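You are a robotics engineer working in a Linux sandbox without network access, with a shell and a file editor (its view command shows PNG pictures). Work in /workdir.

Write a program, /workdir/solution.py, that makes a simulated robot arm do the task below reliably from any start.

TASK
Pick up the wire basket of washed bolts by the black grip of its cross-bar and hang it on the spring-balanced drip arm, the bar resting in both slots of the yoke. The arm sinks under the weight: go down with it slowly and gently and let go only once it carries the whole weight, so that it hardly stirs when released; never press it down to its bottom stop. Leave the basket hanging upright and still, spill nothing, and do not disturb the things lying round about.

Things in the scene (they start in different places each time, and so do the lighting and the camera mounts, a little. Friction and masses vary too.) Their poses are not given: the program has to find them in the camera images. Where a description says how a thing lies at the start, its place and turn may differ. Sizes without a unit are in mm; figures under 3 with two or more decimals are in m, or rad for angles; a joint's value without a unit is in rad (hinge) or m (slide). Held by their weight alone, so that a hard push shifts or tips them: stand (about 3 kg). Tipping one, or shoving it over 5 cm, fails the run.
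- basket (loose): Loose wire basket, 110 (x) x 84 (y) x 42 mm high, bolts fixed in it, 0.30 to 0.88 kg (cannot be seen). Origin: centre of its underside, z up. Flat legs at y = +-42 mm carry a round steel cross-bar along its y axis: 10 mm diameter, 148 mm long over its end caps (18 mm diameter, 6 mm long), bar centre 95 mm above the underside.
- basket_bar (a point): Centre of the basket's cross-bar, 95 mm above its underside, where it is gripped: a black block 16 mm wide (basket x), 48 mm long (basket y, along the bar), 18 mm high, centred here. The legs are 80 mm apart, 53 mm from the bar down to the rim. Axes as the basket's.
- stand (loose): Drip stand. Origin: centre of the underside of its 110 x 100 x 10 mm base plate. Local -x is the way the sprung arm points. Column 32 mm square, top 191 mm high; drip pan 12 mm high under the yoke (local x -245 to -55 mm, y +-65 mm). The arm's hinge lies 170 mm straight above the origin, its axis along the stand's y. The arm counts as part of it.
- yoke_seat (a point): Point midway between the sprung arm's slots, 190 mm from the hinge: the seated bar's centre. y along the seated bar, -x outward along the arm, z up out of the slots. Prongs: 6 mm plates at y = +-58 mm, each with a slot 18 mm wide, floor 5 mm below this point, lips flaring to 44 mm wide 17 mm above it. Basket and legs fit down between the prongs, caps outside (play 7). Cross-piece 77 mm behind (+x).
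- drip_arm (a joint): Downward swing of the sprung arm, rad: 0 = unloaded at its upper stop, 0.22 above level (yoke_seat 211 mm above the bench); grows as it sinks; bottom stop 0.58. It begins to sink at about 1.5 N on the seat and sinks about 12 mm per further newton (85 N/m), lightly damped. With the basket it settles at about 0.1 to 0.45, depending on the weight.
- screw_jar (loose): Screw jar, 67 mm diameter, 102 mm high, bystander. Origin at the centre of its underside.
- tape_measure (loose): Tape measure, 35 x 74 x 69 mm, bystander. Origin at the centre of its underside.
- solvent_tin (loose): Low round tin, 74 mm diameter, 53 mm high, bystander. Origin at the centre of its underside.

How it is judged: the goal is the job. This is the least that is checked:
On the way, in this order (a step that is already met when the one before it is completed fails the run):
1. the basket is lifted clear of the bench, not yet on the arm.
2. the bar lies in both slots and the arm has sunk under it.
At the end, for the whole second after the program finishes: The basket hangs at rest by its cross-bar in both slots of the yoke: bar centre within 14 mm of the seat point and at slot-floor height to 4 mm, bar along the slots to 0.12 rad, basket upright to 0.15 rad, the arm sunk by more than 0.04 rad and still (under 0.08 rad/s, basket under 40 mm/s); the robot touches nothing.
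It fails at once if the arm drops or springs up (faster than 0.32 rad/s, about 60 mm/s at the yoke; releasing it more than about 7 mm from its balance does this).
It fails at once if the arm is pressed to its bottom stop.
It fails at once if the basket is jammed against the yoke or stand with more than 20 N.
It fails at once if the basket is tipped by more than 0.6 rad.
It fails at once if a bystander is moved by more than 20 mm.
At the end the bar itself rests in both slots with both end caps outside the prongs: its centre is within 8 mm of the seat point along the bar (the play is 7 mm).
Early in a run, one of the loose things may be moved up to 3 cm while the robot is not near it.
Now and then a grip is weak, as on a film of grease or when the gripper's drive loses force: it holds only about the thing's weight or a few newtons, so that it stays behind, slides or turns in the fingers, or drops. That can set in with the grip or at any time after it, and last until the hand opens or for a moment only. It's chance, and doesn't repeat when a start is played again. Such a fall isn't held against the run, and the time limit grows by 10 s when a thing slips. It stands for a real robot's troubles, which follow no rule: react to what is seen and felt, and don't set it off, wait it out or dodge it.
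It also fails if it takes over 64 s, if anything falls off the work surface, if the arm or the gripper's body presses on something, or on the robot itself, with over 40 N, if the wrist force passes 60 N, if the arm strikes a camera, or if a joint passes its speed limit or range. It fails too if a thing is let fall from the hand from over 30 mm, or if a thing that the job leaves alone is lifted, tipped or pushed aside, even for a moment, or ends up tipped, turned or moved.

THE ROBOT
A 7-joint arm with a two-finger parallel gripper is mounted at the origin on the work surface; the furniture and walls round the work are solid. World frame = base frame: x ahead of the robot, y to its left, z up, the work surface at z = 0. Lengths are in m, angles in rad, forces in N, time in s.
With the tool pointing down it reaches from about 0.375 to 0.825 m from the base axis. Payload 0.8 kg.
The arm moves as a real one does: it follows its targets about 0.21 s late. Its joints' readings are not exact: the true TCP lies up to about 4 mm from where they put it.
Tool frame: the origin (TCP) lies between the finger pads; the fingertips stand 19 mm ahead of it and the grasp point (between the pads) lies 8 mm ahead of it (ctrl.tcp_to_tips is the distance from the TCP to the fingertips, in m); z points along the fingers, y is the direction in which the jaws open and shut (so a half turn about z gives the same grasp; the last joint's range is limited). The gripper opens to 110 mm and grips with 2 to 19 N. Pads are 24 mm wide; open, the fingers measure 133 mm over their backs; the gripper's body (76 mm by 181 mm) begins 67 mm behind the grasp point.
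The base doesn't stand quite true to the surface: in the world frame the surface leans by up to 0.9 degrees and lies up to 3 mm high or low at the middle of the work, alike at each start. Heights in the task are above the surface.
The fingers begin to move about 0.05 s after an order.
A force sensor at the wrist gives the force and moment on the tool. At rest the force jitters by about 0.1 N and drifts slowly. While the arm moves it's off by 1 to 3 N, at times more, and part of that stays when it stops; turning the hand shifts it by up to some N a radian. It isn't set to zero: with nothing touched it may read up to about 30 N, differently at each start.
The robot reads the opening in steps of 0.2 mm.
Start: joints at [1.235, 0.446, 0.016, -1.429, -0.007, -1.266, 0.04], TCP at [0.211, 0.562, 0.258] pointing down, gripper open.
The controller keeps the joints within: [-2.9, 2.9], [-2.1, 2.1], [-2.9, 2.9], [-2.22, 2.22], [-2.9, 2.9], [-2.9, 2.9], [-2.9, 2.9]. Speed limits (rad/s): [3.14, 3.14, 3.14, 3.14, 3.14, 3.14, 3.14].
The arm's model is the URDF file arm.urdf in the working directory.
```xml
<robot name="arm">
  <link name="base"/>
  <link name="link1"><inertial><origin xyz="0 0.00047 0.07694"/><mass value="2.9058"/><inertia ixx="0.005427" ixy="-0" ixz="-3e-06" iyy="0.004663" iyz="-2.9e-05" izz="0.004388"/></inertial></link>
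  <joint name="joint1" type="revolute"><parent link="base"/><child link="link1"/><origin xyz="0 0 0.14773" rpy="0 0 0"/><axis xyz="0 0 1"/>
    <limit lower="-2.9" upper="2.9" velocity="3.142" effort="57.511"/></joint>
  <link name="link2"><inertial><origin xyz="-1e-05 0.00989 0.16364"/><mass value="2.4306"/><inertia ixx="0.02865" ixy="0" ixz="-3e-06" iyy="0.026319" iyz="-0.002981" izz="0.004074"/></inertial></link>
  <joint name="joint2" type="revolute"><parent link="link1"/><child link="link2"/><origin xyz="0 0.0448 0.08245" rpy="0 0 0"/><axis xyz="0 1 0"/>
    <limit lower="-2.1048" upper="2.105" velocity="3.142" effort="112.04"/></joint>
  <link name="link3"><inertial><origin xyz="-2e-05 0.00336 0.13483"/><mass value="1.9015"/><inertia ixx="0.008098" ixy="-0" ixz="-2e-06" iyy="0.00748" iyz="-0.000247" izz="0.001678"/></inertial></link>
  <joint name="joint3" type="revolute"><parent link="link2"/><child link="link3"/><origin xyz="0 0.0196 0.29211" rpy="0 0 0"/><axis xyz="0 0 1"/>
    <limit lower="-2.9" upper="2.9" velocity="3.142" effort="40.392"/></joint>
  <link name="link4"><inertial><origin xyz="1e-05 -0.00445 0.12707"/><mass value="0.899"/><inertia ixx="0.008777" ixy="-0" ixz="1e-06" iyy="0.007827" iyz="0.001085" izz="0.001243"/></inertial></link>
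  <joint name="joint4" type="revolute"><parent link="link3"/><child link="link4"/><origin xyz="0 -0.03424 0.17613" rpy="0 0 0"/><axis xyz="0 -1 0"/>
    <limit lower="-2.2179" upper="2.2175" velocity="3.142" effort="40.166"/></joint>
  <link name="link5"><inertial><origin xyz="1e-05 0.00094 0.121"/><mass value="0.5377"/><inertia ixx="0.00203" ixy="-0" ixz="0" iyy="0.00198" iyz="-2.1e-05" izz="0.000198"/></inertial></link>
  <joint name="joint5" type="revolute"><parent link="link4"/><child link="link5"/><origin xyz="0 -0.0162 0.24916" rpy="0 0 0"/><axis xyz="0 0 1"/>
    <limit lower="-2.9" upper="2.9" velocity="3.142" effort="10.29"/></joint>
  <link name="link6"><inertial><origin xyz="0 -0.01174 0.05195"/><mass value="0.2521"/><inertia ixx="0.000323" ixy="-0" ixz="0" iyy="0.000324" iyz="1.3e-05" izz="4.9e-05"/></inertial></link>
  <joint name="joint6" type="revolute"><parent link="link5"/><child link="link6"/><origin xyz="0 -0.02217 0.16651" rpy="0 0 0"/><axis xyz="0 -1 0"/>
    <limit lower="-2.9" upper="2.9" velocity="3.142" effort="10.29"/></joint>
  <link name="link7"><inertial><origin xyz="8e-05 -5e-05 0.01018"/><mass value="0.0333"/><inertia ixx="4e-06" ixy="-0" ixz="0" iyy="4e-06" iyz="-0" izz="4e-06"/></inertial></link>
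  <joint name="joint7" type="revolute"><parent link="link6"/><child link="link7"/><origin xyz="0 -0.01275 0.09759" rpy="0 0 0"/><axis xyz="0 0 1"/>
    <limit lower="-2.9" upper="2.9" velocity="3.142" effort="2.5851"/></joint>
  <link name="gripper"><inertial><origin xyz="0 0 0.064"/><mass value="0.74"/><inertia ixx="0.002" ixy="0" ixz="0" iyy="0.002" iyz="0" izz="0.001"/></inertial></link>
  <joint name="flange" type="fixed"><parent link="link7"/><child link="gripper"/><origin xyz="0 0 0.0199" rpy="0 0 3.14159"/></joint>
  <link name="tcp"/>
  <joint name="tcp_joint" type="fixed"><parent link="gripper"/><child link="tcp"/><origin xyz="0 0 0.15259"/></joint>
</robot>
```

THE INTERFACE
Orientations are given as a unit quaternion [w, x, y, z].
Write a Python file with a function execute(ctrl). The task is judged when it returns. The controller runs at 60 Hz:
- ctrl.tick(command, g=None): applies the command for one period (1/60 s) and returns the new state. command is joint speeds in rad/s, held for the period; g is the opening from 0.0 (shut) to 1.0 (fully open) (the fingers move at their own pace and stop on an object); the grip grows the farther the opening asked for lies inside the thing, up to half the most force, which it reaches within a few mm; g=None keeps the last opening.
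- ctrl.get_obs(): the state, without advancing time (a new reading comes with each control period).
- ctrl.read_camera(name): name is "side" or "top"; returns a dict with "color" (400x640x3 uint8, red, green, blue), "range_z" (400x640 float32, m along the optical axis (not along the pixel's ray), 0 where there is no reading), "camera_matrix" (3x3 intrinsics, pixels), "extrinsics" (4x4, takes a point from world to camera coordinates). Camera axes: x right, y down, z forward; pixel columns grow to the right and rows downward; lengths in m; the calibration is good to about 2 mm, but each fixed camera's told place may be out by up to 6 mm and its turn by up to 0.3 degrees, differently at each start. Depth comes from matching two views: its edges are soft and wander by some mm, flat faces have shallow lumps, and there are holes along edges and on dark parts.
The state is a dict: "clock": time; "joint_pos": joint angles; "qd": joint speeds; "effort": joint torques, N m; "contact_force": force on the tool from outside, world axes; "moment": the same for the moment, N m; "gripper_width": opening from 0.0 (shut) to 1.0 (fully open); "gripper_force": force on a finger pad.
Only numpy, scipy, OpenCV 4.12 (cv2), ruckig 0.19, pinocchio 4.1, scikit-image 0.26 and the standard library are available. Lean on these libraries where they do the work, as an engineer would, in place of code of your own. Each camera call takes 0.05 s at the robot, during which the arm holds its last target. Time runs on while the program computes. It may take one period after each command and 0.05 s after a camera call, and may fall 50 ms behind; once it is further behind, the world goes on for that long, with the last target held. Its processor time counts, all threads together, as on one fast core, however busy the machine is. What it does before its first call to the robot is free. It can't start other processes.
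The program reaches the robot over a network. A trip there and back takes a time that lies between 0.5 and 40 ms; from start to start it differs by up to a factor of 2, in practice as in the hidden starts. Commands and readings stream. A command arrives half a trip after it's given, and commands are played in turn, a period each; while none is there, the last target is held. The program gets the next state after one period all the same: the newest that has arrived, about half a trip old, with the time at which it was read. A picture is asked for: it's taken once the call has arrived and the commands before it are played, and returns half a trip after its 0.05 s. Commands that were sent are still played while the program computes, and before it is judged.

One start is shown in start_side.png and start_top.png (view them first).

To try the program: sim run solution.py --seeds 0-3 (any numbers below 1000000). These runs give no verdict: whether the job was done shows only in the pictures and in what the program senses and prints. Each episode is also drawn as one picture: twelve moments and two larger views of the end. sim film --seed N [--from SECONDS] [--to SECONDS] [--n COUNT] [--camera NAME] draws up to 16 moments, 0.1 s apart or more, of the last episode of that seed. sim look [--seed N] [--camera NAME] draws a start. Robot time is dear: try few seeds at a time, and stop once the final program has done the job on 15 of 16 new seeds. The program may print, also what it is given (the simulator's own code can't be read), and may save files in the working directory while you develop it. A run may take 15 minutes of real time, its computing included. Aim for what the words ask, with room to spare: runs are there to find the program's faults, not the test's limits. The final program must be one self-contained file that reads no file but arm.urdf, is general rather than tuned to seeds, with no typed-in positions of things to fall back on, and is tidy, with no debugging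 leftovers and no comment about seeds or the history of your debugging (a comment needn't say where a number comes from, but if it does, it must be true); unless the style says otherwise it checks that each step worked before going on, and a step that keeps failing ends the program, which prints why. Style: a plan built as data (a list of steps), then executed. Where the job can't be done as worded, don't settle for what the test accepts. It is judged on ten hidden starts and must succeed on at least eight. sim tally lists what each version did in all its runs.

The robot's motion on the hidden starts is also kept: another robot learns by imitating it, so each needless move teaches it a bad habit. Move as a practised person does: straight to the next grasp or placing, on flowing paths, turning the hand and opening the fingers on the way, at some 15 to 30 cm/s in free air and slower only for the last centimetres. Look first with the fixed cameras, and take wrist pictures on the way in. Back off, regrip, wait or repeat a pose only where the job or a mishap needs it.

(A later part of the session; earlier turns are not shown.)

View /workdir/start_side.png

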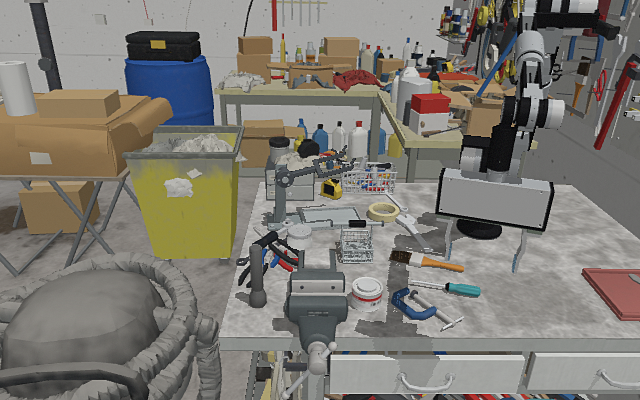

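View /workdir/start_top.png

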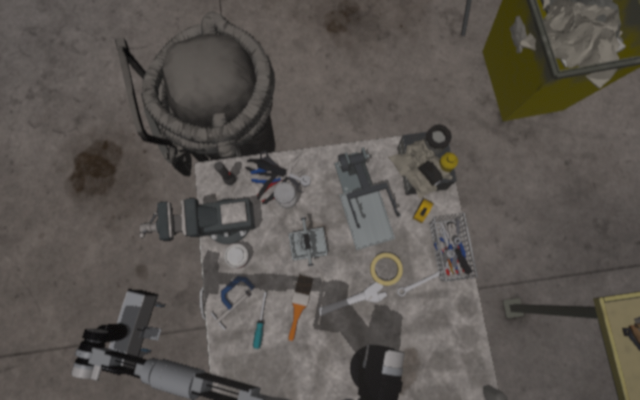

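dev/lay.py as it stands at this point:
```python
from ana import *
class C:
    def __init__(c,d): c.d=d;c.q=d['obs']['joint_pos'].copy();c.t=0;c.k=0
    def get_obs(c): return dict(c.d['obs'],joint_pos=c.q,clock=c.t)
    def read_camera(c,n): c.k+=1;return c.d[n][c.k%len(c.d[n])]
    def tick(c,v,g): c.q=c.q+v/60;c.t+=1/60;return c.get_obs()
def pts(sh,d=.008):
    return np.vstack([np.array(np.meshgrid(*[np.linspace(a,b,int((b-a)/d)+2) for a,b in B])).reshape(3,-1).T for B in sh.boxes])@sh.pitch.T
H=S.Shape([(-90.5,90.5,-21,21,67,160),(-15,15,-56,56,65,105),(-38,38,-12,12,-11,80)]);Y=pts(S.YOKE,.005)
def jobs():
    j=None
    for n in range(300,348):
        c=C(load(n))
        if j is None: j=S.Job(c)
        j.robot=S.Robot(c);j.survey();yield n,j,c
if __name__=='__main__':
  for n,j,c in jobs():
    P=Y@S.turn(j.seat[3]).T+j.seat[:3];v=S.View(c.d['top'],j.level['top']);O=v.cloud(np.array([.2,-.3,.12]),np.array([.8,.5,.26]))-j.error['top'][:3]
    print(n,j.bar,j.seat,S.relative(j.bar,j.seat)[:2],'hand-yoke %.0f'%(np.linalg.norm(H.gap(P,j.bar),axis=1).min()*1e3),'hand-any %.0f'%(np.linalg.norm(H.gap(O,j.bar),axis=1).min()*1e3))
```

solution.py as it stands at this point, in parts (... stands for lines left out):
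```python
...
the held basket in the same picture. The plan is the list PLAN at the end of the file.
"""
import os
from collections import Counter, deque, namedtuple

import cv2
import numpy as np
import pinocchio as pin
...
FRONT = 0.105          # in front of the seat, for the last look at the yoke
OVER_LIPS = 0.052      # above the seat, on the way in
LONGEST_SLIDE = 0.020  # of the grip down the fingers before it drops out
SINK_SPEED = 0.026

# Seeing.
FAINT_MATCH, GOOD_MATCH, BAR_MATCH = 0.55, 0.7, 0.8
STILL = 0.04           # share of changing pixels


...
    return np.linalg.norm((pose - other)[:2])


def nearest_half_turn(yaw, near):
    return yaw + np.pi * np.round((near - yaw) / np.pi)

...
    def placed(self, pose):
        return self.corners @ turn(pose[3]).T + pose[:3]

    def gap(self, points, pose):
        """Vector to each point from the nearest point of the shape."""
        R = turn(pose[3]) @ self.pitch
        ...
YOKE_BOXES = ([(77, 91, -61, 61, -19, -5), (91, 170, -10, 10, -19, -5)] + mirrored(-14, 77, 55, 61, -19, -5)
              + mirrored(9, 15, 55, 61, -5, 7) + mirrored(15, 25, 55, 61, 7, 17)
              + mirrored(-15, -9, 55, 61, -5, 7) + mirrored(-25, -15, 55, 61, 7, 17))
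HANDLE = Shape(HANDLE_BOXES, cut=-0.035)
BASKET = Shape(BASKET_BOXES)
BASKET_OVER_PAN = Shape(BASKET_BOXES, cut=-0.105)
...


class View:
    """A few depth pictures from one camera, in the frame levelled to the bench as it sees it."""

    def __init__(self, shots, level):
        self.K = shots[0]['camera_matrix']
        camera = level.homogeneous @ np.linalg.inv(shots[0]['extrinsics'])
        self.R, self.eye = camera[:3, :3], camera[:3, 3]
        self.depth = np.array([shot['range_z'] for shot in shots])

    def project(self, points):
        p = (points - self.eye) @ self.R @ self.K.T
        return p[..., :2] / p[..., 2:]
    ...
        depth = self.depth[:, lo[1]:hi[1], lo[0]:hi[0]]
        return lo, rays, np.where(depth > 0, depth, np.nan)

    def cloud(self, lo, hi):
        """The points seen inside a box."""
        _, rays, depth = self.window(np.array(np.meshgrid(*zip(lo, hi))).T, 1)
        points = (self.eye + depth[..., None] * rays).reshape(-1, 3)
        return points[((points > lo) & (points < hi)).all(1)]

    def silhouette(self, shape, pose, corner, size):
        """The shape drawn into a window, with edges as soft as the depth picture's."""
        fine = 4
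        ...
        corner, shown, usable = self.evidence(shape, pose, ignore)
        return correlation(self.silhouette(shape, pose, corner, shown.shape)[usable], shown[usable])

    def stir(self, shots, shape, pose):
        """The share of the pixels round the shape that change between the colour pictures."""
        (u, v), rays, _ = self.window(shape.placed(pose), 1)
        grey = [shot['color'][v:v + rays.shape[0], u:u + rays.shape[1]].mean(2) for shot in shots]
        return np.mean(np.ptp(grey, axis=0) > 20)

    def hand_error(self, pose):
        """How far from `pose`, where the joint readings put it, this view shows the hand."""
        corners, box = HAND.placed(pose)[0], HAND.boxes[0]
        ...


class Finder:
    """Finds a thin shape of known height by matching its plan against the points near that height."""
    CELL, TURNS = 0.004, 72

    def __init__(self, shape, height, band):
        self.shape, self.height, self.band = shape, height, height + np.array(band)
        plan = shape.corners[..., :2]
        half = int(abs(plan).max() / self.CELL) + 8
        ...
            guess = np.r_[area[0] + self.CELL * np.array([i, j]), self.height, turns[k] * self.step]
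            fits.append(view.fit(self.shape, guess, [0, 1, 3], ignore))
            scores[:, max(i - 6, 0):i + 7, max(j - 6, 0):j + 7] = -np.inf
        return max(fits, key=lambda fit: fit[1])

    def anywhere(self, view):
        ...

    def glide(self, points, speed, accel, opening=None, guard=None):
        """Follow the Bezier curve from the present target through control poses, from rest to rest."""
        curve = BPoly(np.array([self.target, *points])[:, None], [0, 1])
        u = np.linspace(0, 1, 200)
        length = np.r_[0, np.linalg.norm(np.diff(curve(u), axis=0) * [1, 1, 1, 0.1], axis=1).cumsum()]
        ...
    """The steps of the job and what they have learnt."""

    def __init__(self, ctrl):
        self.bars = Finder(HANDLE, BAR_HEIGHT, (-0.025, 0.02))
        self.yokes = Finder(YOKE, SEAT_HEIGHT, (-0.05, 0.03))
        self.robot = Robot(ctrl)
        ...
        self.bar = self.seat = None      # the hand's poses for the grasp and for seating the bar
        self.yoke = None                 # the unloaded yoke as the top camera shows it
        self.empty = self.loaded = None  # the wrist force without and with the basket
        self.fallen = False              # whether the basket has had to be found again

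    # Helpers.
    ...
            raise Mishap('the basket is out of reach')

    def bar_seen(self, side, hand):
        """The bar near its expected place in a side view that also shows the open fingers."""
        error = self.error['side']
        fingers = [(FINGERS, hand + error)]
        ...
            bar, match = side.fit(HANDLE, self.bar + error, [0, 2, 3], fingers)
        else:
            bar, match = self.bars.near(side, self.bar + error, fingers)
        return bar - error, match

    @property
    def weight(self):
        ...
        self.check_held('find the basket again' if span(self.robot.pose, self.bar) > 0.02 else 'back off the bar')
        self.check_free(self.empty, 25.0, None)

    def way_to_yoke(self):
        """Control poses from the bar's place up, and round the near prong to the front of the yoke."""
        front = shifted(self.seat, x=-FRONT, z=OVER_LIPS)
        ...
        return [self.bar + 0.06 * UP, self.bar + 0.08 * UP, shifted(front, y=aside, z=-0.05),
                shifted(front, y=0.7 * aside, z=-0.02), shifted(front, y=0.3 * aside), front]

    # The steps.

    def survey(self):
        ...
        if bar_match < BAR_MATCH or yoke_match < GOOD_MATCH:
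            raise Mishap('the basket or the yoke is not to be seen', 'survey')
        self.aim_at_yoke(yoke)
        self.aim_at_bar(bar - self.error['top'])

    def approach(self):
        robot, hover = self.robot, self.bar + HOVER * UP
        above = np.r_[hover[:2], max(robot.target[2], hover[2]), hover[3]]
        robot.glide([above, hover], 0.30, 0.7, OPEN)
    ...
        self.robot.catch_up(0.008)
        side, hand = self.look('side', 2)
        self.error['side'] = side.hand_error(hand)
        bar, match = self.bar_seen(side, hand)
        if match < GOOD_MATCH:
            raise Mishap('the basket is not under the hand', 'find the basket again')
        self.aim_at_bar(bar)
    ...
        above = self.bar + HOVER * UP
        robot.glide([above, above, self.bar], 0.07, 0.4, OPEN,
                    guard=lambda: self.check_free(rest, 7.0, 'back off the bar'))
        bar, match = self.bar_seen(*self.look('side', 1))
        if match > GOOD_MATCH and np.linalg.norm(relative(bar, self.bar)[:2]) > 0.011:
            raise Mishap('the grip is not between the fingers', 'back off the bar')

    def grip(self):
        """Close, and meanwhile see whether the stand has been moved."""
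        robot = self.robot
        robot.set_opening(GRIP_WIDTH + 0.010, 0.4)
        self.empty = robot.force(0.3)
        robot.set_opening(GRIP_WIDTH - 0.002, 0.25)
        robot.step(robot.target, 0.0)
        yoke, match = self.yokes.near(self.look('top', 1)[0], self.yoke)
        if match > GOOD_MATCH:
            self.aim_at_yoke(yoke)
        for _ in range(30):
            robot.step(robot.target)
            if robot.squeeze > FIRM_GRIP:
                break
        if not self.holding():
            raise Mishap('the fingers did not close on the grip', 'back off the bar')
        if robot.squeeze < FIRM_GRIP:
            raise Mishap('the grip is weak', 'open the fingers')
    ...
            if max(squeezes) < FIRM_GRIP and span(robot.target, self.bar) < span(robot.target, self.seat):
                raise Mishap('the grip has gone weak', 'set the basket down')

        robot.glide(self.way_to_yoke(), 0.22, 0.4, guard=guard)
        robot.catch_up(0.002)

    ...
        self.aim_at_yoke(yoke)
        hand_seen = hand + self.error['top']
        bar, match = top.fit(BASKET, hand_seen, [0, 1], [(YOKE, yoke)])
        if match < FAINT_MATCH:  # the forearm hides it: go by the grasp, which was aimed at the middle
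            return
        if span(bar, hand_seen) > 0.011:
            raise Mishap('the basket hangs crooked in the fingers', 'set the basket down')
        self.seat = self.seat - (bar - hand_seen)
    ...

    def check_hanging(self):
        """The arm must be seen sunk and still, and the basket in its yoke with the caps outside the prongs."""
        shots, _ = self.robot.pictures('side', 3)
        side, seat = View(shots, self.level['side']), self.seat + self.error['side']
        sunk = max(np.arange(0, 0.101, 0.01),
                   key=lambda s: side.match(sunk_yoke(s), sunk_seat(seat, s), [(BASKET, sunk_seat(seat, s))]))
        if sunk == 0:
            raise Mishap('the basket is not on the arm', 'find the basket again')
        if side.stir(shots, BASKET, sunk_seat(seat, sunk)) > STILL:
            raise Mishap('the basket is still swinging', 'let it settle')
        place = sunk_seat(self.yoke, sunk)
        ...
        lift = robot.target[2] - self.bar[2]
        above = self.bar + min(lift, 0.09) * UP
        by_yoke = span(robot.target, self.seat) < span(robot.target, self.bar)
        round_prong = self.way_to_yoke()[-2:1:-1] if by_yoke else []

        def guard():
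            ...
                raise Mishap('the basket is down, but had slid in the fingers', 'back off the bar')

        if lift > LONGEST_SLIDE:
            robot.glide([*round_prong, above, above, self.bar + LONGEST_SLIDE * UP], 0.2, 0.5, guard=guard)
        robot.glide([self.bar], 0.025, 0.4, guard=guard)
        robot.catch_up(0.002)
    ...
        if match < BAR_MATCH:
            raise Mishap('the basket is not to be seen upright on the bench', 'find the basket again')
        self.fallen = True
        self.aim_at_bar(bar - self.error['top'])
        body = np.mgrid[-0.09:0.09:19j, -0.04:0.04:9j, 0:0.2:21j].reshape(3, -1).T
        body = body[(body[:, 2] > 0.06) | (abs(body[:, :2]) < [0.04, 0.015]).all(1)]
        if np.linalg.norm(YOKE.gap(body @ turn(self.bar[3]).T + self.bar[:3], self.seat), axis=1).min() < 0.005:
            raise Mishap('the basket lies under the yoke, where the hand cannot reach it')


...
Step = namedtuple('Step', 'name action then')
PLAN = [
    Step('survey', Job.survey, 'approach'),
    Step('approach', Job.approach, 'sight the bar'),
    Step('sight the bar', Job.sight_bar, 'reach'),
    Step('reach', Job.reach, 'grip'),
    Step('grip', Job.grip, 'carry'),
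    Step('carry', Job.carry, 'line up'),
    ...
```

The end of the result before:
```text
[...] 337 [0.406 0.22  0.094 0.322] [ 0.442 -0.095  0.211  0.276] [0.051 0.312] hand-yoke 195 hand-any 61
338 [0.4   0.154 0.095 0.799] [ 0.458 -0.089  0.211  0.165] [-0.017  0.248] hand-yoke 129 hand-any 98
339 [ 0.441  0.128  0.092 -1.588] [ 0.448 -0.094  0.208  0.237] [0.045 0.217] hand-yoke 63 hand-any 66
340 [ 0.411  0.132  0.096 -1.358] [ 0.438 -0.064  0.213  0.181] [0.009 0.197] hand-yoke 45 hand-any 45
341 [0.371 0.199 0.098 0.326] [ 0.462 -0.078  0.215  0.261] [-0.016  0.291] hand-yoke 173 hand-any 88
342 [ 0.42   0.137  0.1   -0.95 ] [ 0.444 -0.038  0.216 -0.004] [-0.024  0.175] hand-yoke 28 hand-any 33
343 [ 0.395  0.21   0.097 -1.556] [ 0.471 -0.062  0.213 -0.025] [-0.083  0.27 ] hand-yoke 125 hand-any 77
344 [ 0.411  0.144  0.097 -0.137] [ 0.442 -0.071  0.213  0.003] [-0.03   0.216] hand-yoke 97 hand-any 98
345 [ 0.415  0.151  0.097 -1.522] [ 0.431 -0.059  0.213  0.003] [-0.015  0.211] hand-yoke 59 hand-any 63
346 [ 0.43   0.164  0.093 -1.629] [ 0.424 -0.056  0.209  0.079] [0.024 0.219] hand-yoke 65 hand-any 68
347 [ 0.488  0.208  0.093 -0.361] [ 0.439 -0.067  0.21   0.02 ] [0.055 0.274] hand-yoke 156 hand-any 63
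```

```bash
cd /workdir; cp solution.py dev/v1.py; python3 - <<'E'
s=open('solution.py').read()
def rep(a,b):
    global s
    assert s.count(a)==1,(s.count(a),a); s=s.replace(a,b)
def between(a,b,new):
    global s
    i=s.index(a);j=s.index(b,i);s=s[:i]+new+s[j:]
rep("from collections import Counter, deque, namedtuple\n","from collections import Counter, deque, namedtuple\nfrom itertools import product\n")
# shapes
rep("HANDLE = Shape(","GRIP = Shape([(-8, 8, -24, 24, -9, 9)])\nSTEEL_BAR = Shape([(-4.5, 4.5, -64, 64, -4.5, 4.5)])\nHANDLE = Shape(")
rep("DISC = {",'''LADEN_HAND = Shape([(-55, 55, -44, 44, -95, 9), (-9, 9, -74, 74, -9, 9), (-91, 91, -21, 21, 9, 160),
                    (-15, 15, -58, 58, 65, 105)])
DISC = {''')
rep("(-91, 91, -21, 21, 9, 160)","(-91, 91, -21, 21, 67, 160)")
rep("    def gap(self",'''    def filled(self, pose, spacing=0.012):
        """Points all through the shape."""
        grids = [np.meshgrid(*(np.linspace(a, b, int((b - a) / spacing) + 2) for a, b in box)) for box in self.boxes]
        return np.hstack([np.reshape(grid, (3, -1)) for grid in grids]).T @ (turn(pose[3]) @ self.pitch).T + pose[:3]

    def distance(self, points, pose):
        return np.linalg.norm(self.gap(points, pose), axis=1)

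    def gap(self''')
# view
rep("        self.depth = np.array([shot['range_z'] for shot in shots])\n","        self.depth = np.array([shot['range_z'] for shot in shots])\n        self.colours = [shot['color'] for shot in shots]\n")
rep('"""A few depth pictures','"""A few pictures')
between("    def cloud(self","    def silhouette",'''    def greys(self, corner, size):
        u, v = corner
        return np.array([colour[v:v + size[0], u:u + size[1]].mean(2) for colour in self.colours])

    def cloud(self, lo, hi, edges=True):
        """The points seen inside a box, with or without those on edges, where depth is smeared."""
        _, rays, depth = self.window(np.array(np.meshgrid(*zip(lo, hi))).T, 1)
        if not edges:
            rough = [cv2.morphologyEx(np.nan_to_num(d), cv2.MORPH_GRADIENT, np.ones((3, 3))) > 0.03 for d in depth]
            depth = np.where(rough, np.nan, depth)
        points = (self.eye + depth[..., None] * rays).reshape(-1, 3)
        return points[((points > lo) & (points < hi)).all(1)]

''')
between("    def stir(self","    def hand_error",'''    def black_grip(self, pose):
        """How well a black block on a bright bar at this pose matches the colour pictures, at most 1."""
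        corner, rays, _ = self.window(STEEL_BAR.placed(pose), 4)
        block, bar = (self.silhouette(shape, pose, corner, rays.shape[:2]) for shape in (GRIP, STEEL_BAR))
        on = np.maximum(block, bar) > 0.5
        return correlation(block[on], 8 - np.log(self.greys(corner, on.shape).mean(0)[on] + 5))

    def stir(self, shape, pose):
        """The share of the pixels round the shape that change between the colour pictures."""
        corner, rays, _ = self.window(shape.placed(pose), 1)
        return np.mean(np.ptp(self.greys(corner, rays.shape), axis=0) > 20)

''')
rep("""        shots, _ = self.robot.pictures('side', 3)
        side, seat = View(shots, self.level['side']), self.seat""","""        side, seat = self.look('side', 3)[0], self.seat""")
rep("side.stir(shots, ","side.stir(")
# finder
rep("def __init__(self, shape, height, band):\n        self.shape, self.height, self.band = shape, height, height + np.array(band)",
    "def __init__(self, shape, height, band, hint=lambda view, pose: 0.0):\n        self.shape, self.height, self.band, self.hint = shape, height, height + np.array(band), hint")
rep("return max(fits, key=lambda fit: fit[1])","return max(fits, key=lambda fit: fit[1] + self.hint(view, fit[0]))")
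rep('''against the points near that height."""''','''against the points near that height.

    `hint(view, pose)` is a second score that helps to choose between candidates.
    """''')
rep("(-0.025, 0.02))","(-0.025, 0.02), hint=View.black_grip)")
rep("        return bar - error, match\n","        return bar - error, match > GOOD_MATCH and side.black_grip(bar) > BLACK_MATCH\n")
rep('''in a side view that also shows the open fingers."""''','''in a side view that also shows the open fingers, and if it is sure."""''')
rep("""        bar, match = self.bar_seen(side, hand)
        if match < GOOD_MATCH:""","""        bar, sure = self.bar_seen(side, hand)
        if not sure:""")
rep("""        bar, match = self.bar_seen(*self.look('side', 1))
        if match > GOOD_MATCH and np""","""        bar, sure = self.bar_seen(*self.look('side', 1))
        if sure and np""")
rep("STILL = 0.04 ","BLACK_MATCH = 0.3\nSTILL = 0.04 ")
# obstacles and the way
between("    def way_to_yoke(","    # The steps.",'''    def note_obstacles(self, top):
        """Add what stands on the bench, the basket apart, to the known obstacles."""
        points = top.cloud(np.r_[WORK_AREA[0], 0.03], np.r_[WORK_AREA[1], 0.15], edges=False) - self.error['top'][:3]
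        points = np.vstack([self.obstacles, points[BASKET.distance(points, self.bar) > 0.012]])
        self.obstacles = np.unique(np.round(points, 2), axis=0)

    def plan_way(self):
        """Control poses up and round the near prong to the yoke's front: the plainest curve that keeps clear."""
        bar, front = self.bar, shifted(self.seat, x=-FRONT, z=OVER_LIPS)
        aside = relative(bar, front)[1]
        reach = span(bar, front) / 2 + 0.14
        near = np.linalg.norm(self.obstacles[:, :2] - (bar + front)[:2] / 2, axis=1) < reach
        points = np.vstack([self.obstacles[near], YOKE.filled(self.seat)])
        best = np.inf, None
        for rise, away, wide, turning in product((0, 0.5, 1), (0, 0.05), (1, 1.3), (2, 1, 3)):
            way = np.array([bar + (0.06 + 0.08 * rise) * UP,
                            bar + (0.08 + 0.12 * rise) * UP + shifted(front, y=np.copysign(away, aside)) - front,
                            shifted(front, y=wide * aside, z=0.07 * rise - 0.05),
                            shifted(front, y=0.7 * wide * aside, z=0.03 * rise - 0.02),
                            shifted(front, y=0.3 * aside), front])
            way[:turning, 3], way[turning:, 3] = bar[3], front[3]
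            poses = bezier([bar, *way])(np.linspace(0.1, 0.9, 13))
            gaps = np.array([LADEN_HAND.distance(points, pose).min() for pose in poses])
            crowding = np.square(np.maximum(CLEARANCE - gaps, 0)).sum()
            if crowding < best[0]:
                best = crowding, way
            if crowding == 0:
                break
        self.way = best[1]

''')
rep("SINK_SPEED = 0.026\n","CLEARANCE = 0.027      # wished for on the way to the yoke\nSINK_SPEED = 0.026\n")
rep("curve = BPoly(np.array([self.target, *points])[:, None], [0, 1])","curve = bezier([self.target, *points])")
rep("def nearest_half_turn",'''def bezier(points):
    return BPoly(np.array(points)[:, None], [0, 1])


def nearest_half_turn''')
rep("        self.aim_at_bar(bar - self.error['top'])\n\n    def approach","        self.aim_at_bar(bar - self.error['top'])\n        self.note_obstacles(top)\n\n    def approach")
rep("        self.fallen = False ","        self.obstacles = np.zeros((0, 3))\n        self.way = None                  # control poses from the basket's place to the yoke\n        self.fallen = False ")
between("    def grip(self","        for _ in range(30)",'''    def choose_way(self):
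        """The stand or a bystander may have been moved: look again before settling the way to the yoke."""
        top, _ = self.look('top', 1)
        yoke, match = self.yokes.near(top, self.yoke)
        if match > GOOD_MATCH:
            self.aim_at_yoke(yoke)
        self.note_obstacles(top)
        self.plan_way()

    def grip(self):
        robot = self.robot
        robot.set_opening(GRIP_WIDTH + 0.010, 0.3)
        self.empty = robot.force(0.3)
        robot.set_opening(GRIP_WIDTH - 0.002, 0.25)
''')
rep("""            robot.step(robot.target)
            if robot.squeeze > FIRM_GRIP:
                break
        if not self.holding():
""","""            robot.step(robot.target, 0.0)
            if robot.squeeze > FIRM_GRIP and robot.width < GRIP_WIDTH + 0.001:
                break
        if abs(robot.width - GRIP_WIDTH) > 0.001:  # an end cap is only 2 mm wider
""")
rep("robot.glide(self.way_to_yoke(),","robot.glide(self.way,")
rep("round_prong = self.way_to_yoke()[-2:1:-1] if by_yoke else []","back = self.way[-2::-1] if by_yoke else [above, above]")
rep("[*round_prong, above, above, self.bar","[*back, self.bar")
rep("Job.reach, 'grip'),","Job.reach, 'choose the way'),\n    Step('choose the way', Job.choose_way, 'grip'),")
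rep("""        if match < FAINT_MATCH:  # the forearm hides it: go by the grasp, which was aimed at the middle
            return
        if span(bar, hand_seen) > 0.011:""","""        if match < FAINT_MATCH and top.pixels_in_sight(BASKET, hand_seen) < 60:
            return  # the forearm hides it: go by the grasp, which was aimed at the middle
        if match < FAINT_MATCH or span(bar, hand_seen) > 0.011:""")
rep("    def black_grip(",'''    def pixels_in_sight(self, shape, pose):
        corner, shown, usable = self.evidence(shape, pose, ())
        return self.silhouette(shape, pose, corner, shown.shape)[usable].sum()

    def black_grip(''')
between("        body = np.mgrid","            raise Mishap('the basket lies under","        if LADEN_HAND.distance(YOKE.filled(self.seat), self.bar).min() < 0.005:\n")
open('solution.py','w').write(s)
E
cat > dev/t8.py <<'E'
from lay import *
import time
rng=np.random.default_rng(0);FB=S.Finder(S.HANDLE,S.BAR_HEIGHT,(-.025,.02),S.View.black_grip)
def trial(n,v,b,ign):
    b,q=v.fit(S.HANDLE,b,[0,1,3],ign);E=[]
    for i in range(12):
        a=rng.uniform(0,6.3);g=b+[.034*np.cos(a),.034*np.sin(a),0,rng.uniform(-.15,.15)]
        r,_=FB.near(v,g,ign);E.append(S.span(r,b)*1e3)
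    print(n,'yaw %.2f q %.2f black %.2f | shifted'%(b[3],q,v.black_grip(b)),np.round([v.black_grip(S.shifted(b,y=d)) for d in(-.07,-.04,-.02,.02,.04,.07)],1),'max err %.1f'%max(E))
for n in(24,25,26,28,29,100,102,203):
    D=load(n);k=[k for k in D['K'] if k[0]=='sight the bar'][-1][2];s=[i[2] for i in D['I'] if i[0]=='sight the bar'][-2:];e=k['error']['side']
    if s:
      for fr in(s,s[1:]): trial(n,S.View(fr,pin.SE3(D['level']['side'])),k['bar']+e,[(S.FINGERS,k['pose']+e)])
for n,j,c in jobs():
    v=S.View(c.d['side'],j.level['side']);e=v.hand_error(j.robot.pose);trial(n,v,j.bar+e,[(S.FINGERS,j.bar+e+S.HOVER*S.UP)])
E
python3 dev/t8.py
```

```bash
cd /workdir; cat > dev/t9.py <<'E'
from lay import *
import time
rng=np.random.default_rng(0);R=[]
for n,j,c in jobs():
    b0,y0=j.bar.copy(),j.seat.copy();v=S.View(c.d['top'],j.level['top']);O=v.cloud(np.array([.2,-.3,.035]),np.array([.8,.5,.15]))-j.error['top'][:3];O=O[S.BASKET.distance(O,b0)>.015][::3];out=[]
    for k in range(5):
        j.bar,j.seat=b0.copy(),y0.copy();a=rng.uniform(0,6.3)
        if k: (j.bar if k%2 else j.seat)[:2]+=.028*np.array([np.cos(a),np.sin(a)])
        t=time.process_time();j.plan_way();t=time.process_time()-t
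        T=S.bezier([j.bar,*j.way])(np.linspace(0,1,40));P=Y@S.turn(j.seat[3]).T+j.seat[:3]
        dy=[S.LADEN_HAND.distance(P,p).min()*1e3 for p in T];do=[S.LADEN_HAND.distance(O,p).min()*1e3 for p in T]
        q=j.robot.joints;m=0
        for p in np.vstack([np.linspace(j.home,j.bar,12),T]): q=j.robot.joints_for(p,q);m=np.maximum(m,abs(q))
        out.append('%3.0f/%3.0f %3.0f/%3.0f'%(min(dy),dy[0],min(do),do[0]));R.append([t,m[3],m[6]])
        if k==0: w=(j.way[0,2]-j.bar[2],np.linalg.norm(np.diff(T[:,:3],axis=0),axis=1).sum(),t)
    print(n,' | '.join(out),'lift %.2f len %.2f t %.2f'%w,len(j.obstacles))
print(np.percentile(R,[50,90,100],axis=0))
E
python3 dev/t9.py
```

```text
24 yaw 1.27 q 0.89 black 0.78 | shifted [-0.3 -0.4  0.2  0.3 -0.3 -0.2] max err 0.2
24 yaw 1.25 q 0.85 black 0.75 | shifted [-0.3 -0.4  0.2  0.2 -0.3 -0.2] max err 0.2
25 yaw 0.97 q 0.88 black 0.71 | shifted [-0.2 -0.5  0.1  0.3 -0.3 -0.2] max err 0.1
25 yaw 0.96 q 0.85 black 0.70 | shifted [-0.2 -0.5  0.1  0.3 -0.3 -0.2] max err 0.2
26 yaw -0.74 q 0.89 black 0.71 | shifted [-0.3 -0.1  0.3  0.2 -0.3 -0.1] max err 0.1
26 yaw -0.73 q 0.85 black 0.71 | shifted [-0.3 -0.1  0.3  0.2 -0.3 -0.1] max err 0.2
28 yaw -1.14 q 0.90 black 0.76 | shifted [-0.4 -0.2  0.3  0.2 -0.3 -0.2] max err 0.1
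28 yaw -1.15 q 0.87 black 0.74 | shifted [-0.3 -0.2  0.3  0.2 -0.3 -0.2] max err 0.0
29 yaw -1.66 q 0.90 black 0.84 | shifted [-0.2 -0.5  0.2  0.2 -0.5 -0.3] max err 0.1
29 yaw -1.66 q 0.88 black 0.83 | shifted [-0.2 -0.5  0.2  0.2 -0.4 -0.3] max err 0.1
100 yaw 1.17 q 0.91 black 0.76 | shifted [-0.2 -0.4  0.1  0.3 -0.3 -0.3] max err 0.1
100 yaw 1.18 q 0.89 black 0.75 | shifted [-0.2 -0.4  0.1  0.3 -0.3 -0.3] max err 0.2
102 yaw -1.32 q 0.88 black 0.74 | shifted [-0.2 -0.1  0.3  0.1 -0.4 -0.2] max err 0.1
102 yaw -1.33 q 0.83 black 0.73 | shifted [-0.2 -0.1  0.3  0.1 -0.4 -0.2] max err 0.2
203 yaw -0.16 q 0.93 black 0.52 | shifted [-0.5  0.2  0.5 -0.  -0.4 -0.1] max err 0.6
203 yaw -0.16 q 0.88 black 0.52 | shifted [-0.5  0.2  0.5 -0.1 -0.3 -0.1] max err 0.3
300 yaw 0.16 q 0.89 black 0.62 | shifted [-0.4  0.   0.4  0.1 -0.1 -0.1] max err 1.9
301 yaw -1.43 q 0.73 black 0.85 | shifted [-0.3 -0.3  0.3  0.2 -0.4 -0.2] max err 4.1
302 yaw -0.79 q 0.86 black 0.71 | shifted [-0.5 -0.2  0.4  0.1 -0.3 -0.1] max err 2.5
303 yaw 0.90 q 0.82 black 0.78 | shifted [-0.3 -0.3  0.3  0.2 -0.3 -0.2] max err 4.9
304 yaw 0.67 q 0.87 black 0.77 | shifted [-0.2 -0.3  0.4  0.1 -0.3 -0. ] max err 2.5
305 yaw -0.89 q 0.83 black 0.75 | shifted [-0.4 -0.2  0.4  0.2 -0.3 -0.2] max err 3.1
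306 yaw -0.47 q 0.83 black 0.55 | shifted [-0.4  0.   0.5 -0.1 -0.2  0. ] max err 5.4
307 yaw 0.32 q 0.89 black 0.64 | shifted [-0.3 -0.   0.4 -0.  -0.2 -0.1] max err 0.9
308 yaw 0.14 q 0.91 black 0.63 | shifted [-0.4  0.1  0.5  0.1 -0.1 -0.1] max err 1.5
309 yaw 0.21 q 0.90 black 0.61 | shifted [-0.5 -0.   0.4  0.2 -0.1 -0.2] max err 4.9
310 yaw 0.15 q 0.89 black 0.67 | shifted [-0.4 -0.1  0.3  0.1 -0.1 -0.2] max err 1.6
311 yaw 0.56 q 0.86 black 0.72 | shifted [-0.5 -0.1  0.4 -0.  -0.4 -0.3] max err 5.7
312 yaw -0.35 q 0.83 black 0.57 | shifted [-0.4  0.1  0.4 -0.  -0.2  0. ] max err 0.9
313 yaw 0.16 q 0.90 black 0.60 | shifted [-0.4 -0.1  0.4  0.1 -0.1 -0.1] max err 2.1
314 yaw -0.02 q 0.92 black 0.57 | shifted [-0.4  0.1  0.4  0.  -0.2 -0. ] max err 4.8
315 yaw 0.23 q 0.90 black 0.59 | shifted [-0.3 -0.   0.4  0.1 -0.1 -0.2] max err 2.6
316 yaw 1.44 q 0.84 black 0.83 | shifted [-0.3 -0.4  0.2  0.3 -0.3 -0.3] max err 3.2
317 yaw 0.02 q 0.91 black 0.55 | shifted [-0.5  0.1  0.5  0.1 -0.1 -0. ] max err 2.4
318 yaw 1.06 q 0.85 black 0.77 | shifted [-0.3 -0.4  0.3  0.2 -0.3 -0.1] max err 0.6
319 yaw 0.24 q 0.89 black 0.62 | shifted [-0.4 -0.2  0.2  0.1 -0.1 -0.2] max err 1.8
320 yaw -0.13 q 0.90 black 0.50 | shifted [-0.3  0.2  0.5 -0.1 -0.1 -0. ] max err 2.2
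321 yaw 1.22 q 0.85 black 0.79 | shifted [-0.4 -0.3  0.3  0.2 -0.3 -0.2] max err 3.2
322 yaw 0.08 q 0.88 black 0.53 | shifted [-0.5  0.2  0.4  0.  -0.1 -0.1] max err 0.5
323 yaw -0.29 q 0.92 black 0.52 | shifted [-0.3  0.2  0.4 -0.1 -0.2 -0. ] max err 2.1
324 yaw -1.43 q 0.88 black 0.81 | shifted [-0.3 -0.3  0.3  0.2 -0.3 -0.2] max err 1.9
325 yaw -1.19 q 0.83 black 0.79 | shifted [-0.3 -0.3  0.3  0.3 -0.3 -0.2] max err 3.4
326 yaw 0.79 q 0.83 black 0.77 | shifted [-0.3 -0.2  0.3  0.2 -0.3 -0.2] max err 1.3
327 yaw -1.35 q 0.86 black 0.82 | shifted [-0.3 -0.3  0.3  0.2 -0.4 -0.2] max err 1.6
328 yaw 1.44 q 0.71 black 0.80 | shifted [-0.4 -0.4  0.1  0.3 -0.3 -0.3] max err 13.1
329 yaw 0.28 q 0.84 black 0.65 | shifted [-0.5 -0.1  0.4  0.1 -0.2 -0.2] max err 2.7
330 yaw -0.42 q 0.91 black 0.51 | shifted [-0.4  0.   0.4 -0.1 -0.2 -0.1] max err 3.8
331 yaw -1.33 q 0.79 black 0.81 | shifted [-0.3 -0.2  0.4  0.2 -0.4 -0.2] max err 3.1
332 yaw -0.16 q 0.94 black 0.55 | shifted [-0.5  0.1  0.5 -0.  -0.2 -0.1] max err 0.8
333 yaw 0.01 q 0.92 black 0.56 | shifted [-0.4  0.2  0.5  0.  -0.2 -0.1] max err 2.8
334 yaw 1.21 q 0.85 black 0.79 | shifted [-0.3 -0.4  0.2  0.3 -0.3 -0.3] max err 0.5
335 yaw -0.96 q 0.89 black 0.76 | shifted [-0.3 -0.2  0.3  0.2 -0.4 -0.3] max err 0.5
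336 yaw -1.73 q 0.86 black 0.81 | shifted [-0.2 -0.4  0.2  0.3 -0.3 -0.3] max err 0.8
337 yaw 0.30 q 0.85 black 0.66 | shifted [-0.4 -0.1  0.4  0.1 -0.2 -0.2] max err 2.9
338 yaw 0.80 q 0.85 black 0.77 | shifted [-0.4 -0.3  0.3  0.2 -0.3 -0.2] max err 2.6
339 yaw -1.57 q 0.88 black 0.81 | shifted [-0.4 -0.4  0.2  0.3 -0.4 -0.3] max err 0.2
340 yaw -1.36 q 0.82 black 0.83 | shifted [-0.3 -0.4  0.3  0.2 -0.4 -0.3] max err 1.9
341 yaw 0.31 q 0.90 black 0.70 | shifted [-0.4 -0.1  0.3  0.1 -0.2 -0.2] max err 2.7
342 yaw -0.90 q 0.83 black 0.76 | shifted [-0.4 -0.2  0.3  0.2 -0.3 -0.1] max err 1.9
343 yaw -1.51 q 0.89 black 0.84 | shifted [-0.3 -0.3  0.3  0.2 -0.5 -0.1] max err 2.0
344 yaw -0.12 q 0.87 black 0.56 | shifted [-0.4  0.1  0.5  0.1 -0.2 -0.3] max err 1.6
345 yaw -1.57 q 0.84 black 0.76 | shifted [-0.4 -0.3  0.3  0.2 -0.4 -0.3] max err 2.9
346 yaw -1.68 q 0.81 black 0.85 | shifted [-0.3 -0.3  0.3  0.2 -0.4 -0.2] max err 0.2
347 yaw -0.33 q 0.91 black 0.62 | shifted [-0.4  0.1  0.5  0.2 -0.2 -0.3] max err 2.3
```

```text
300  26/145   0/  0 |  26/173   0/  0 |  26/142   0/  0 |  25/144   0/  0 |  26/172   0/  0 lift 0.06 len 0.37 t 0.07 1837
301  20/ 39   0/  0 |  19/ 25   0/  0 |  23/ 66   0/  0 |  21/ 36   0/  0 |  22/ 54   0/  0 lift 0.14 len 0.49 t 0.09 2401
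302  27/131   0/  0 |  27/127   0/  0 |  27/156   0/  0 |  27/132   0/  0 |  27/158   0/  0 lift 0.14 len 0.52 t 0.09 3026
303  24/ 55   0/  0 |  22/ 27   0/  0 |  24/ 51   0/  0 |  22/ 82   0/  0 |  22/ 32   0/  0 lift 0.06 len 0.34 t 0.06 3277
304  24/142   0/  0 |  26/158   0/  0 |  25/165   0/  0 |  24/125   0/  0 |  25/157   0/  0 lift 0.14 len 0.48 t 0.12 3718
305  23/ 72   0/  0 |  26/ 68   0/  0 |  25/ 79   0/  0 |  25/ 48   0/  0 |  24/ 93   0/  0 lift 0.14 len 0.42 t 0.07 3836
306  25/117   0/  0 |  27/140   0/  0 |  24/101   0/  0 |  23/ 92   0/  0 |  24/119   0/  0 lift 0.14 len 0.46 t 0.11 3947
307  24/ 79   0/  0 |  24/ 89   0/  0 |  25/101   0/  0 |  22/ 62   0/  0 |  22/ 53   0/  0 lift 0.10 len 0.39 t 0.08 4065
308  26/133   0/  0 |  27/160   0/  0 |  25/146   0/  0 |  27/159   0/  0 |  26/113   0/  0 lift 0.14 len 0.47 t 0.11 4119
309  17/ 31   0/  0 |  21/ 57   0/  0 |  18/ 45   0/  0 |  16/ 39   0/  0 |  22/ 58   0/  0 lift 0.14 len 0.41 t 0.08 4217
310  26/112   0/  0 |  26/139   0/  0 |  27/136   0/  0 |  26/118   0/  0 |  26/ 86   0/  0 lift 0.14 len 0.45 t 0.09 4275
311  24/101   0/  0 |  25/114   0/  0 |  25/128   0/  0 |  23/127   0/  0 |  24/ 97   0/  0 lift 0.14 len 0.50 t 0.13 4395
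312  26/ 66   0/  0 |  27/ 92   0/  0 |  27/ 55   0/  0 |  27/ 57   0/  0 |  25/ 39   0/  0 lift 0.14 len 0.44 t 0.09 4466
313  26/135   0/  0 |  27/160   0/  0 |  26/149   0/  0 |  27/158   0/  0 |  27/122   0/  0 lift 0.14 len 0.44 t 0.12 4492
314  26/ 83   0/  0 |  24/ 71   0/  0 |  24/ 73   0/  0 |  24/ 76   0/  0 |  25/ 83   0/  0 lift 0.14 len 0.42 t 0.10 4545
315  26/145   0/  0 |  26/130   0/  0 |  27/151   0/  0 |  26/131   0/  0 |  26/133   0/  0 lift 0.14 len 0.51 t 0.14 4589
316  21/108   0/  0 |  24/120   0/  0 |  21/108   0/  0 |  26/ 80   0/  0 |  20/ 89   0/  0 lift 0.14 len 0.43 t 0.10 4653
317  27/146   0/  0 |  27/123   0/  0 |  27/165   0/  0 |  27/160   0/  0 |  27/172   0/  0 lift 0.14 len 0.42 t 0.12 4692
318  25/127   0/  0 |  24/115   0/  0 |  26/132   0/  0 |  22/102   0/  0 |  26/137   0/  0 lift 0.14 len 0.57 t 0.20 4802
319  27/201   0/  0 |  27/220   0/  0 |  27/212   0/  0 |  26/180   0/  0 |  27/228   0/  0 lift 0.14 len 0.53 t 0.16 4820
320  24/ 57   0/  0 |  23/ 85   0/  0 |  26/ 84   0/  0 |  23/ 46   0/  0 |  22/ 30   0/  0 lift 0.14 len 0.40 t 0.09 4892
321  21/ 26   0/  0 |  23/ 41   0/  0 |  23/ 42   0/  0 |  20/ 28   0/  0 |  23/ 53   0/  0 lift 0.14 len 0.44 t 0.09 4943
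322  19/ 37   0/  0 |  17/ 40   0/  0 |  22/ 64   0/  0 |  16/ 38   0/  0 |  22/ 65   0/  0 lift 0.14 len 0.41 t 0.10 4981
323  26/ 93   0/  0 |  27/ 76   0/  0 |  26/ 87   0/  0 |  27/ 67   0/  0 |  26/ 87   0/  0 lift 0.14 len 0.44 t 0.10 5014
324  11/ 11   0/  0 |  27/ 29   0/  0 |  26/ 26   0/  0 |  17/ 17   0/  0 |   0/  0   0/  0 lift 0.14 len 0.35 t 0.08 5030
325  17/ 17   0/  0 |   0/  0   0/  0 |   0/  0   0/  0 |  26/ 34   0/  0 |   0/  0   0/  0 lift 0.14 len 0.44 t 0.12 5057
326  25/155   0/  0 |  26/154   0/  0 |  25/182   0/  0 |  26/152   0/  0 |  25/127   0/  0 lift 0.14 len 0.50 t 0.17 5131
327  27/102   0/  0 |  27/ 75   0/  0 |  27/120   0/  0 |  27/ 93   0/  0 |  27/ 80   0/  0 lift 0.14 len 0.45 t 0.13 5152
328  20/ 42   0/  0 |  21/ 30   0/  0 |  23/ 67   0/  0 |  23/ 62   0/  0 |  17/ 25   0/  0 lift 0.14 len 0.48 t 0.17 5243
329  24/107   0/  0 |  24/106   0/  0 |  25/134   0/  0 |  24/127   0/  0 |  25/134   0/  0 lift 0.14 len 0.49 t 0.15 5261
330  27/ 49   0/  0 |  27/ 70   0/  0 |  27/ 36   0/  0 |  26/ 26   0/  0 |  21/ 21   0/  0 lift 0.14 len 0.38 t 0.09 5310
331  27/137   0/  0 |  26/126   0/  0 |  27/121   0/  0 |  27/115   0/  0 |  27/132   0/  0 lift 0.14 len 0.50 t 0.17 5409
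332  27/193   0/  0 |  27/211   0/  0 |  27/186   0/  0 |  27/184   0/  0 |  27/221   0/  0 lift 0.14 len 0.49 t 0.15 5455
333  21/ 32   0/  0 |  23/ 60   0/  0 |  24/ 54   0/  0 |   5/ 12   0/  0 |  18/ 33   0/  0 lift 0.14 len 0.39 t 0.09 5472
334  25/ 51   0/  0 |  24/ 48   0/  0 |  23/ 24   0/  0 |  25/ 75   0/  0 |  26/ 75   0/  0 lift 0.14 len 0.43 t 0.14 5504
335  27/ 73   0/  0 |  27/ 50   0/  0 |  27/ 82   0/  0 |  27/ 59   0/  0 |  27/101   0/  0 lift 0.14 len 0.46 t 0.17 5628
336  27/113   0/  0 |  27/141   0/  0 |  27/ 90   0/  0 |  26/ 88   0/  0 |  27/141   0/  0 lift 0.14 len 0.50 t 0.17 5695
337  26/192   0/  0 |  27/214   0/  0 |  27/213   0/  0 |  26/189   0/  0 |  27/196   0/  0 lift 0.14 len 0.56 t 0.21 5708
338  26/129   0/  0 |  26/132   0/  0 |  26/120   0/  0 |  26/131   0/  0 |  26/139   0/  0 lift 0.14 len 0.46 t 0.16 5736
339  26/ 63   0/  0 |  26/ 57   0/  0 |  27/ 91   0/  0 |  26/ 53   0/  0 |  27/ 72   0/  0 lift 0.14 len 0.48 t 0.16 5751
340  26/ 45   0/  0 |  23/ 68   0/  0 |  27/ 67   0/  0 |  23/ 69   0/  0 |  26/ 54   0/  0 lift 0.14 len 0.44 t 0.12 5776
341  27/171   0/  0 |  26/158   0/  0 |  27/168   0/  0 |  27/180   0/  0 |  27/198   0/  0 lift 0.14 len 0.50 t 0.16 5806
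342  27/ 28   0/  0 |  27/ 46   0/  0 |  17/ 17   0/  0 |   0/  0   0/  0 |  13/ 13   0/  0 lift 0.14 len 0.40 t 0.11 5836
343  27/124   0/  0 |  27/101   0/  0 |  27/115   0/  0 |  27/106   0/  0 |  27/152   0/  0 lift 0.14 len 0.43 t 0.16 5846
344  26/ 95   0/  0 |  24/115   0/  0 |  27/ 88   0/  0 |  25/107   0/  0 |  27/118   0/  0 lift 0.14 len 0.44 t 0.12 5858
345  26/ 58  12/ 12 |  26/ 60   0/  0 |  27/ 35  12/ 12 |  26/ 34   0/  1 |  26/ 32  12/ 12 lift 0.14 len 0.41 t 0.12 5882
346  25/ 65   0/  0 |  27/ 73   0/  0 |  24/ 64   0/  0 |  26/ 37   0/  0 |  25/ 51   0/  0 lift 0.14 len 0.45 t 0.14 5893
347  27/154   0/  0 |  26/180   0/  0 |  27/180   0/  0 |  27/156   0/  0 |  27/156   0/  0 lift 0.14 len 0.54 t 0.22 5966
[[0.118 2.086 1.928]
 [0.184 2.126 2.204]
 [0.246 2.174 2.638]]
```

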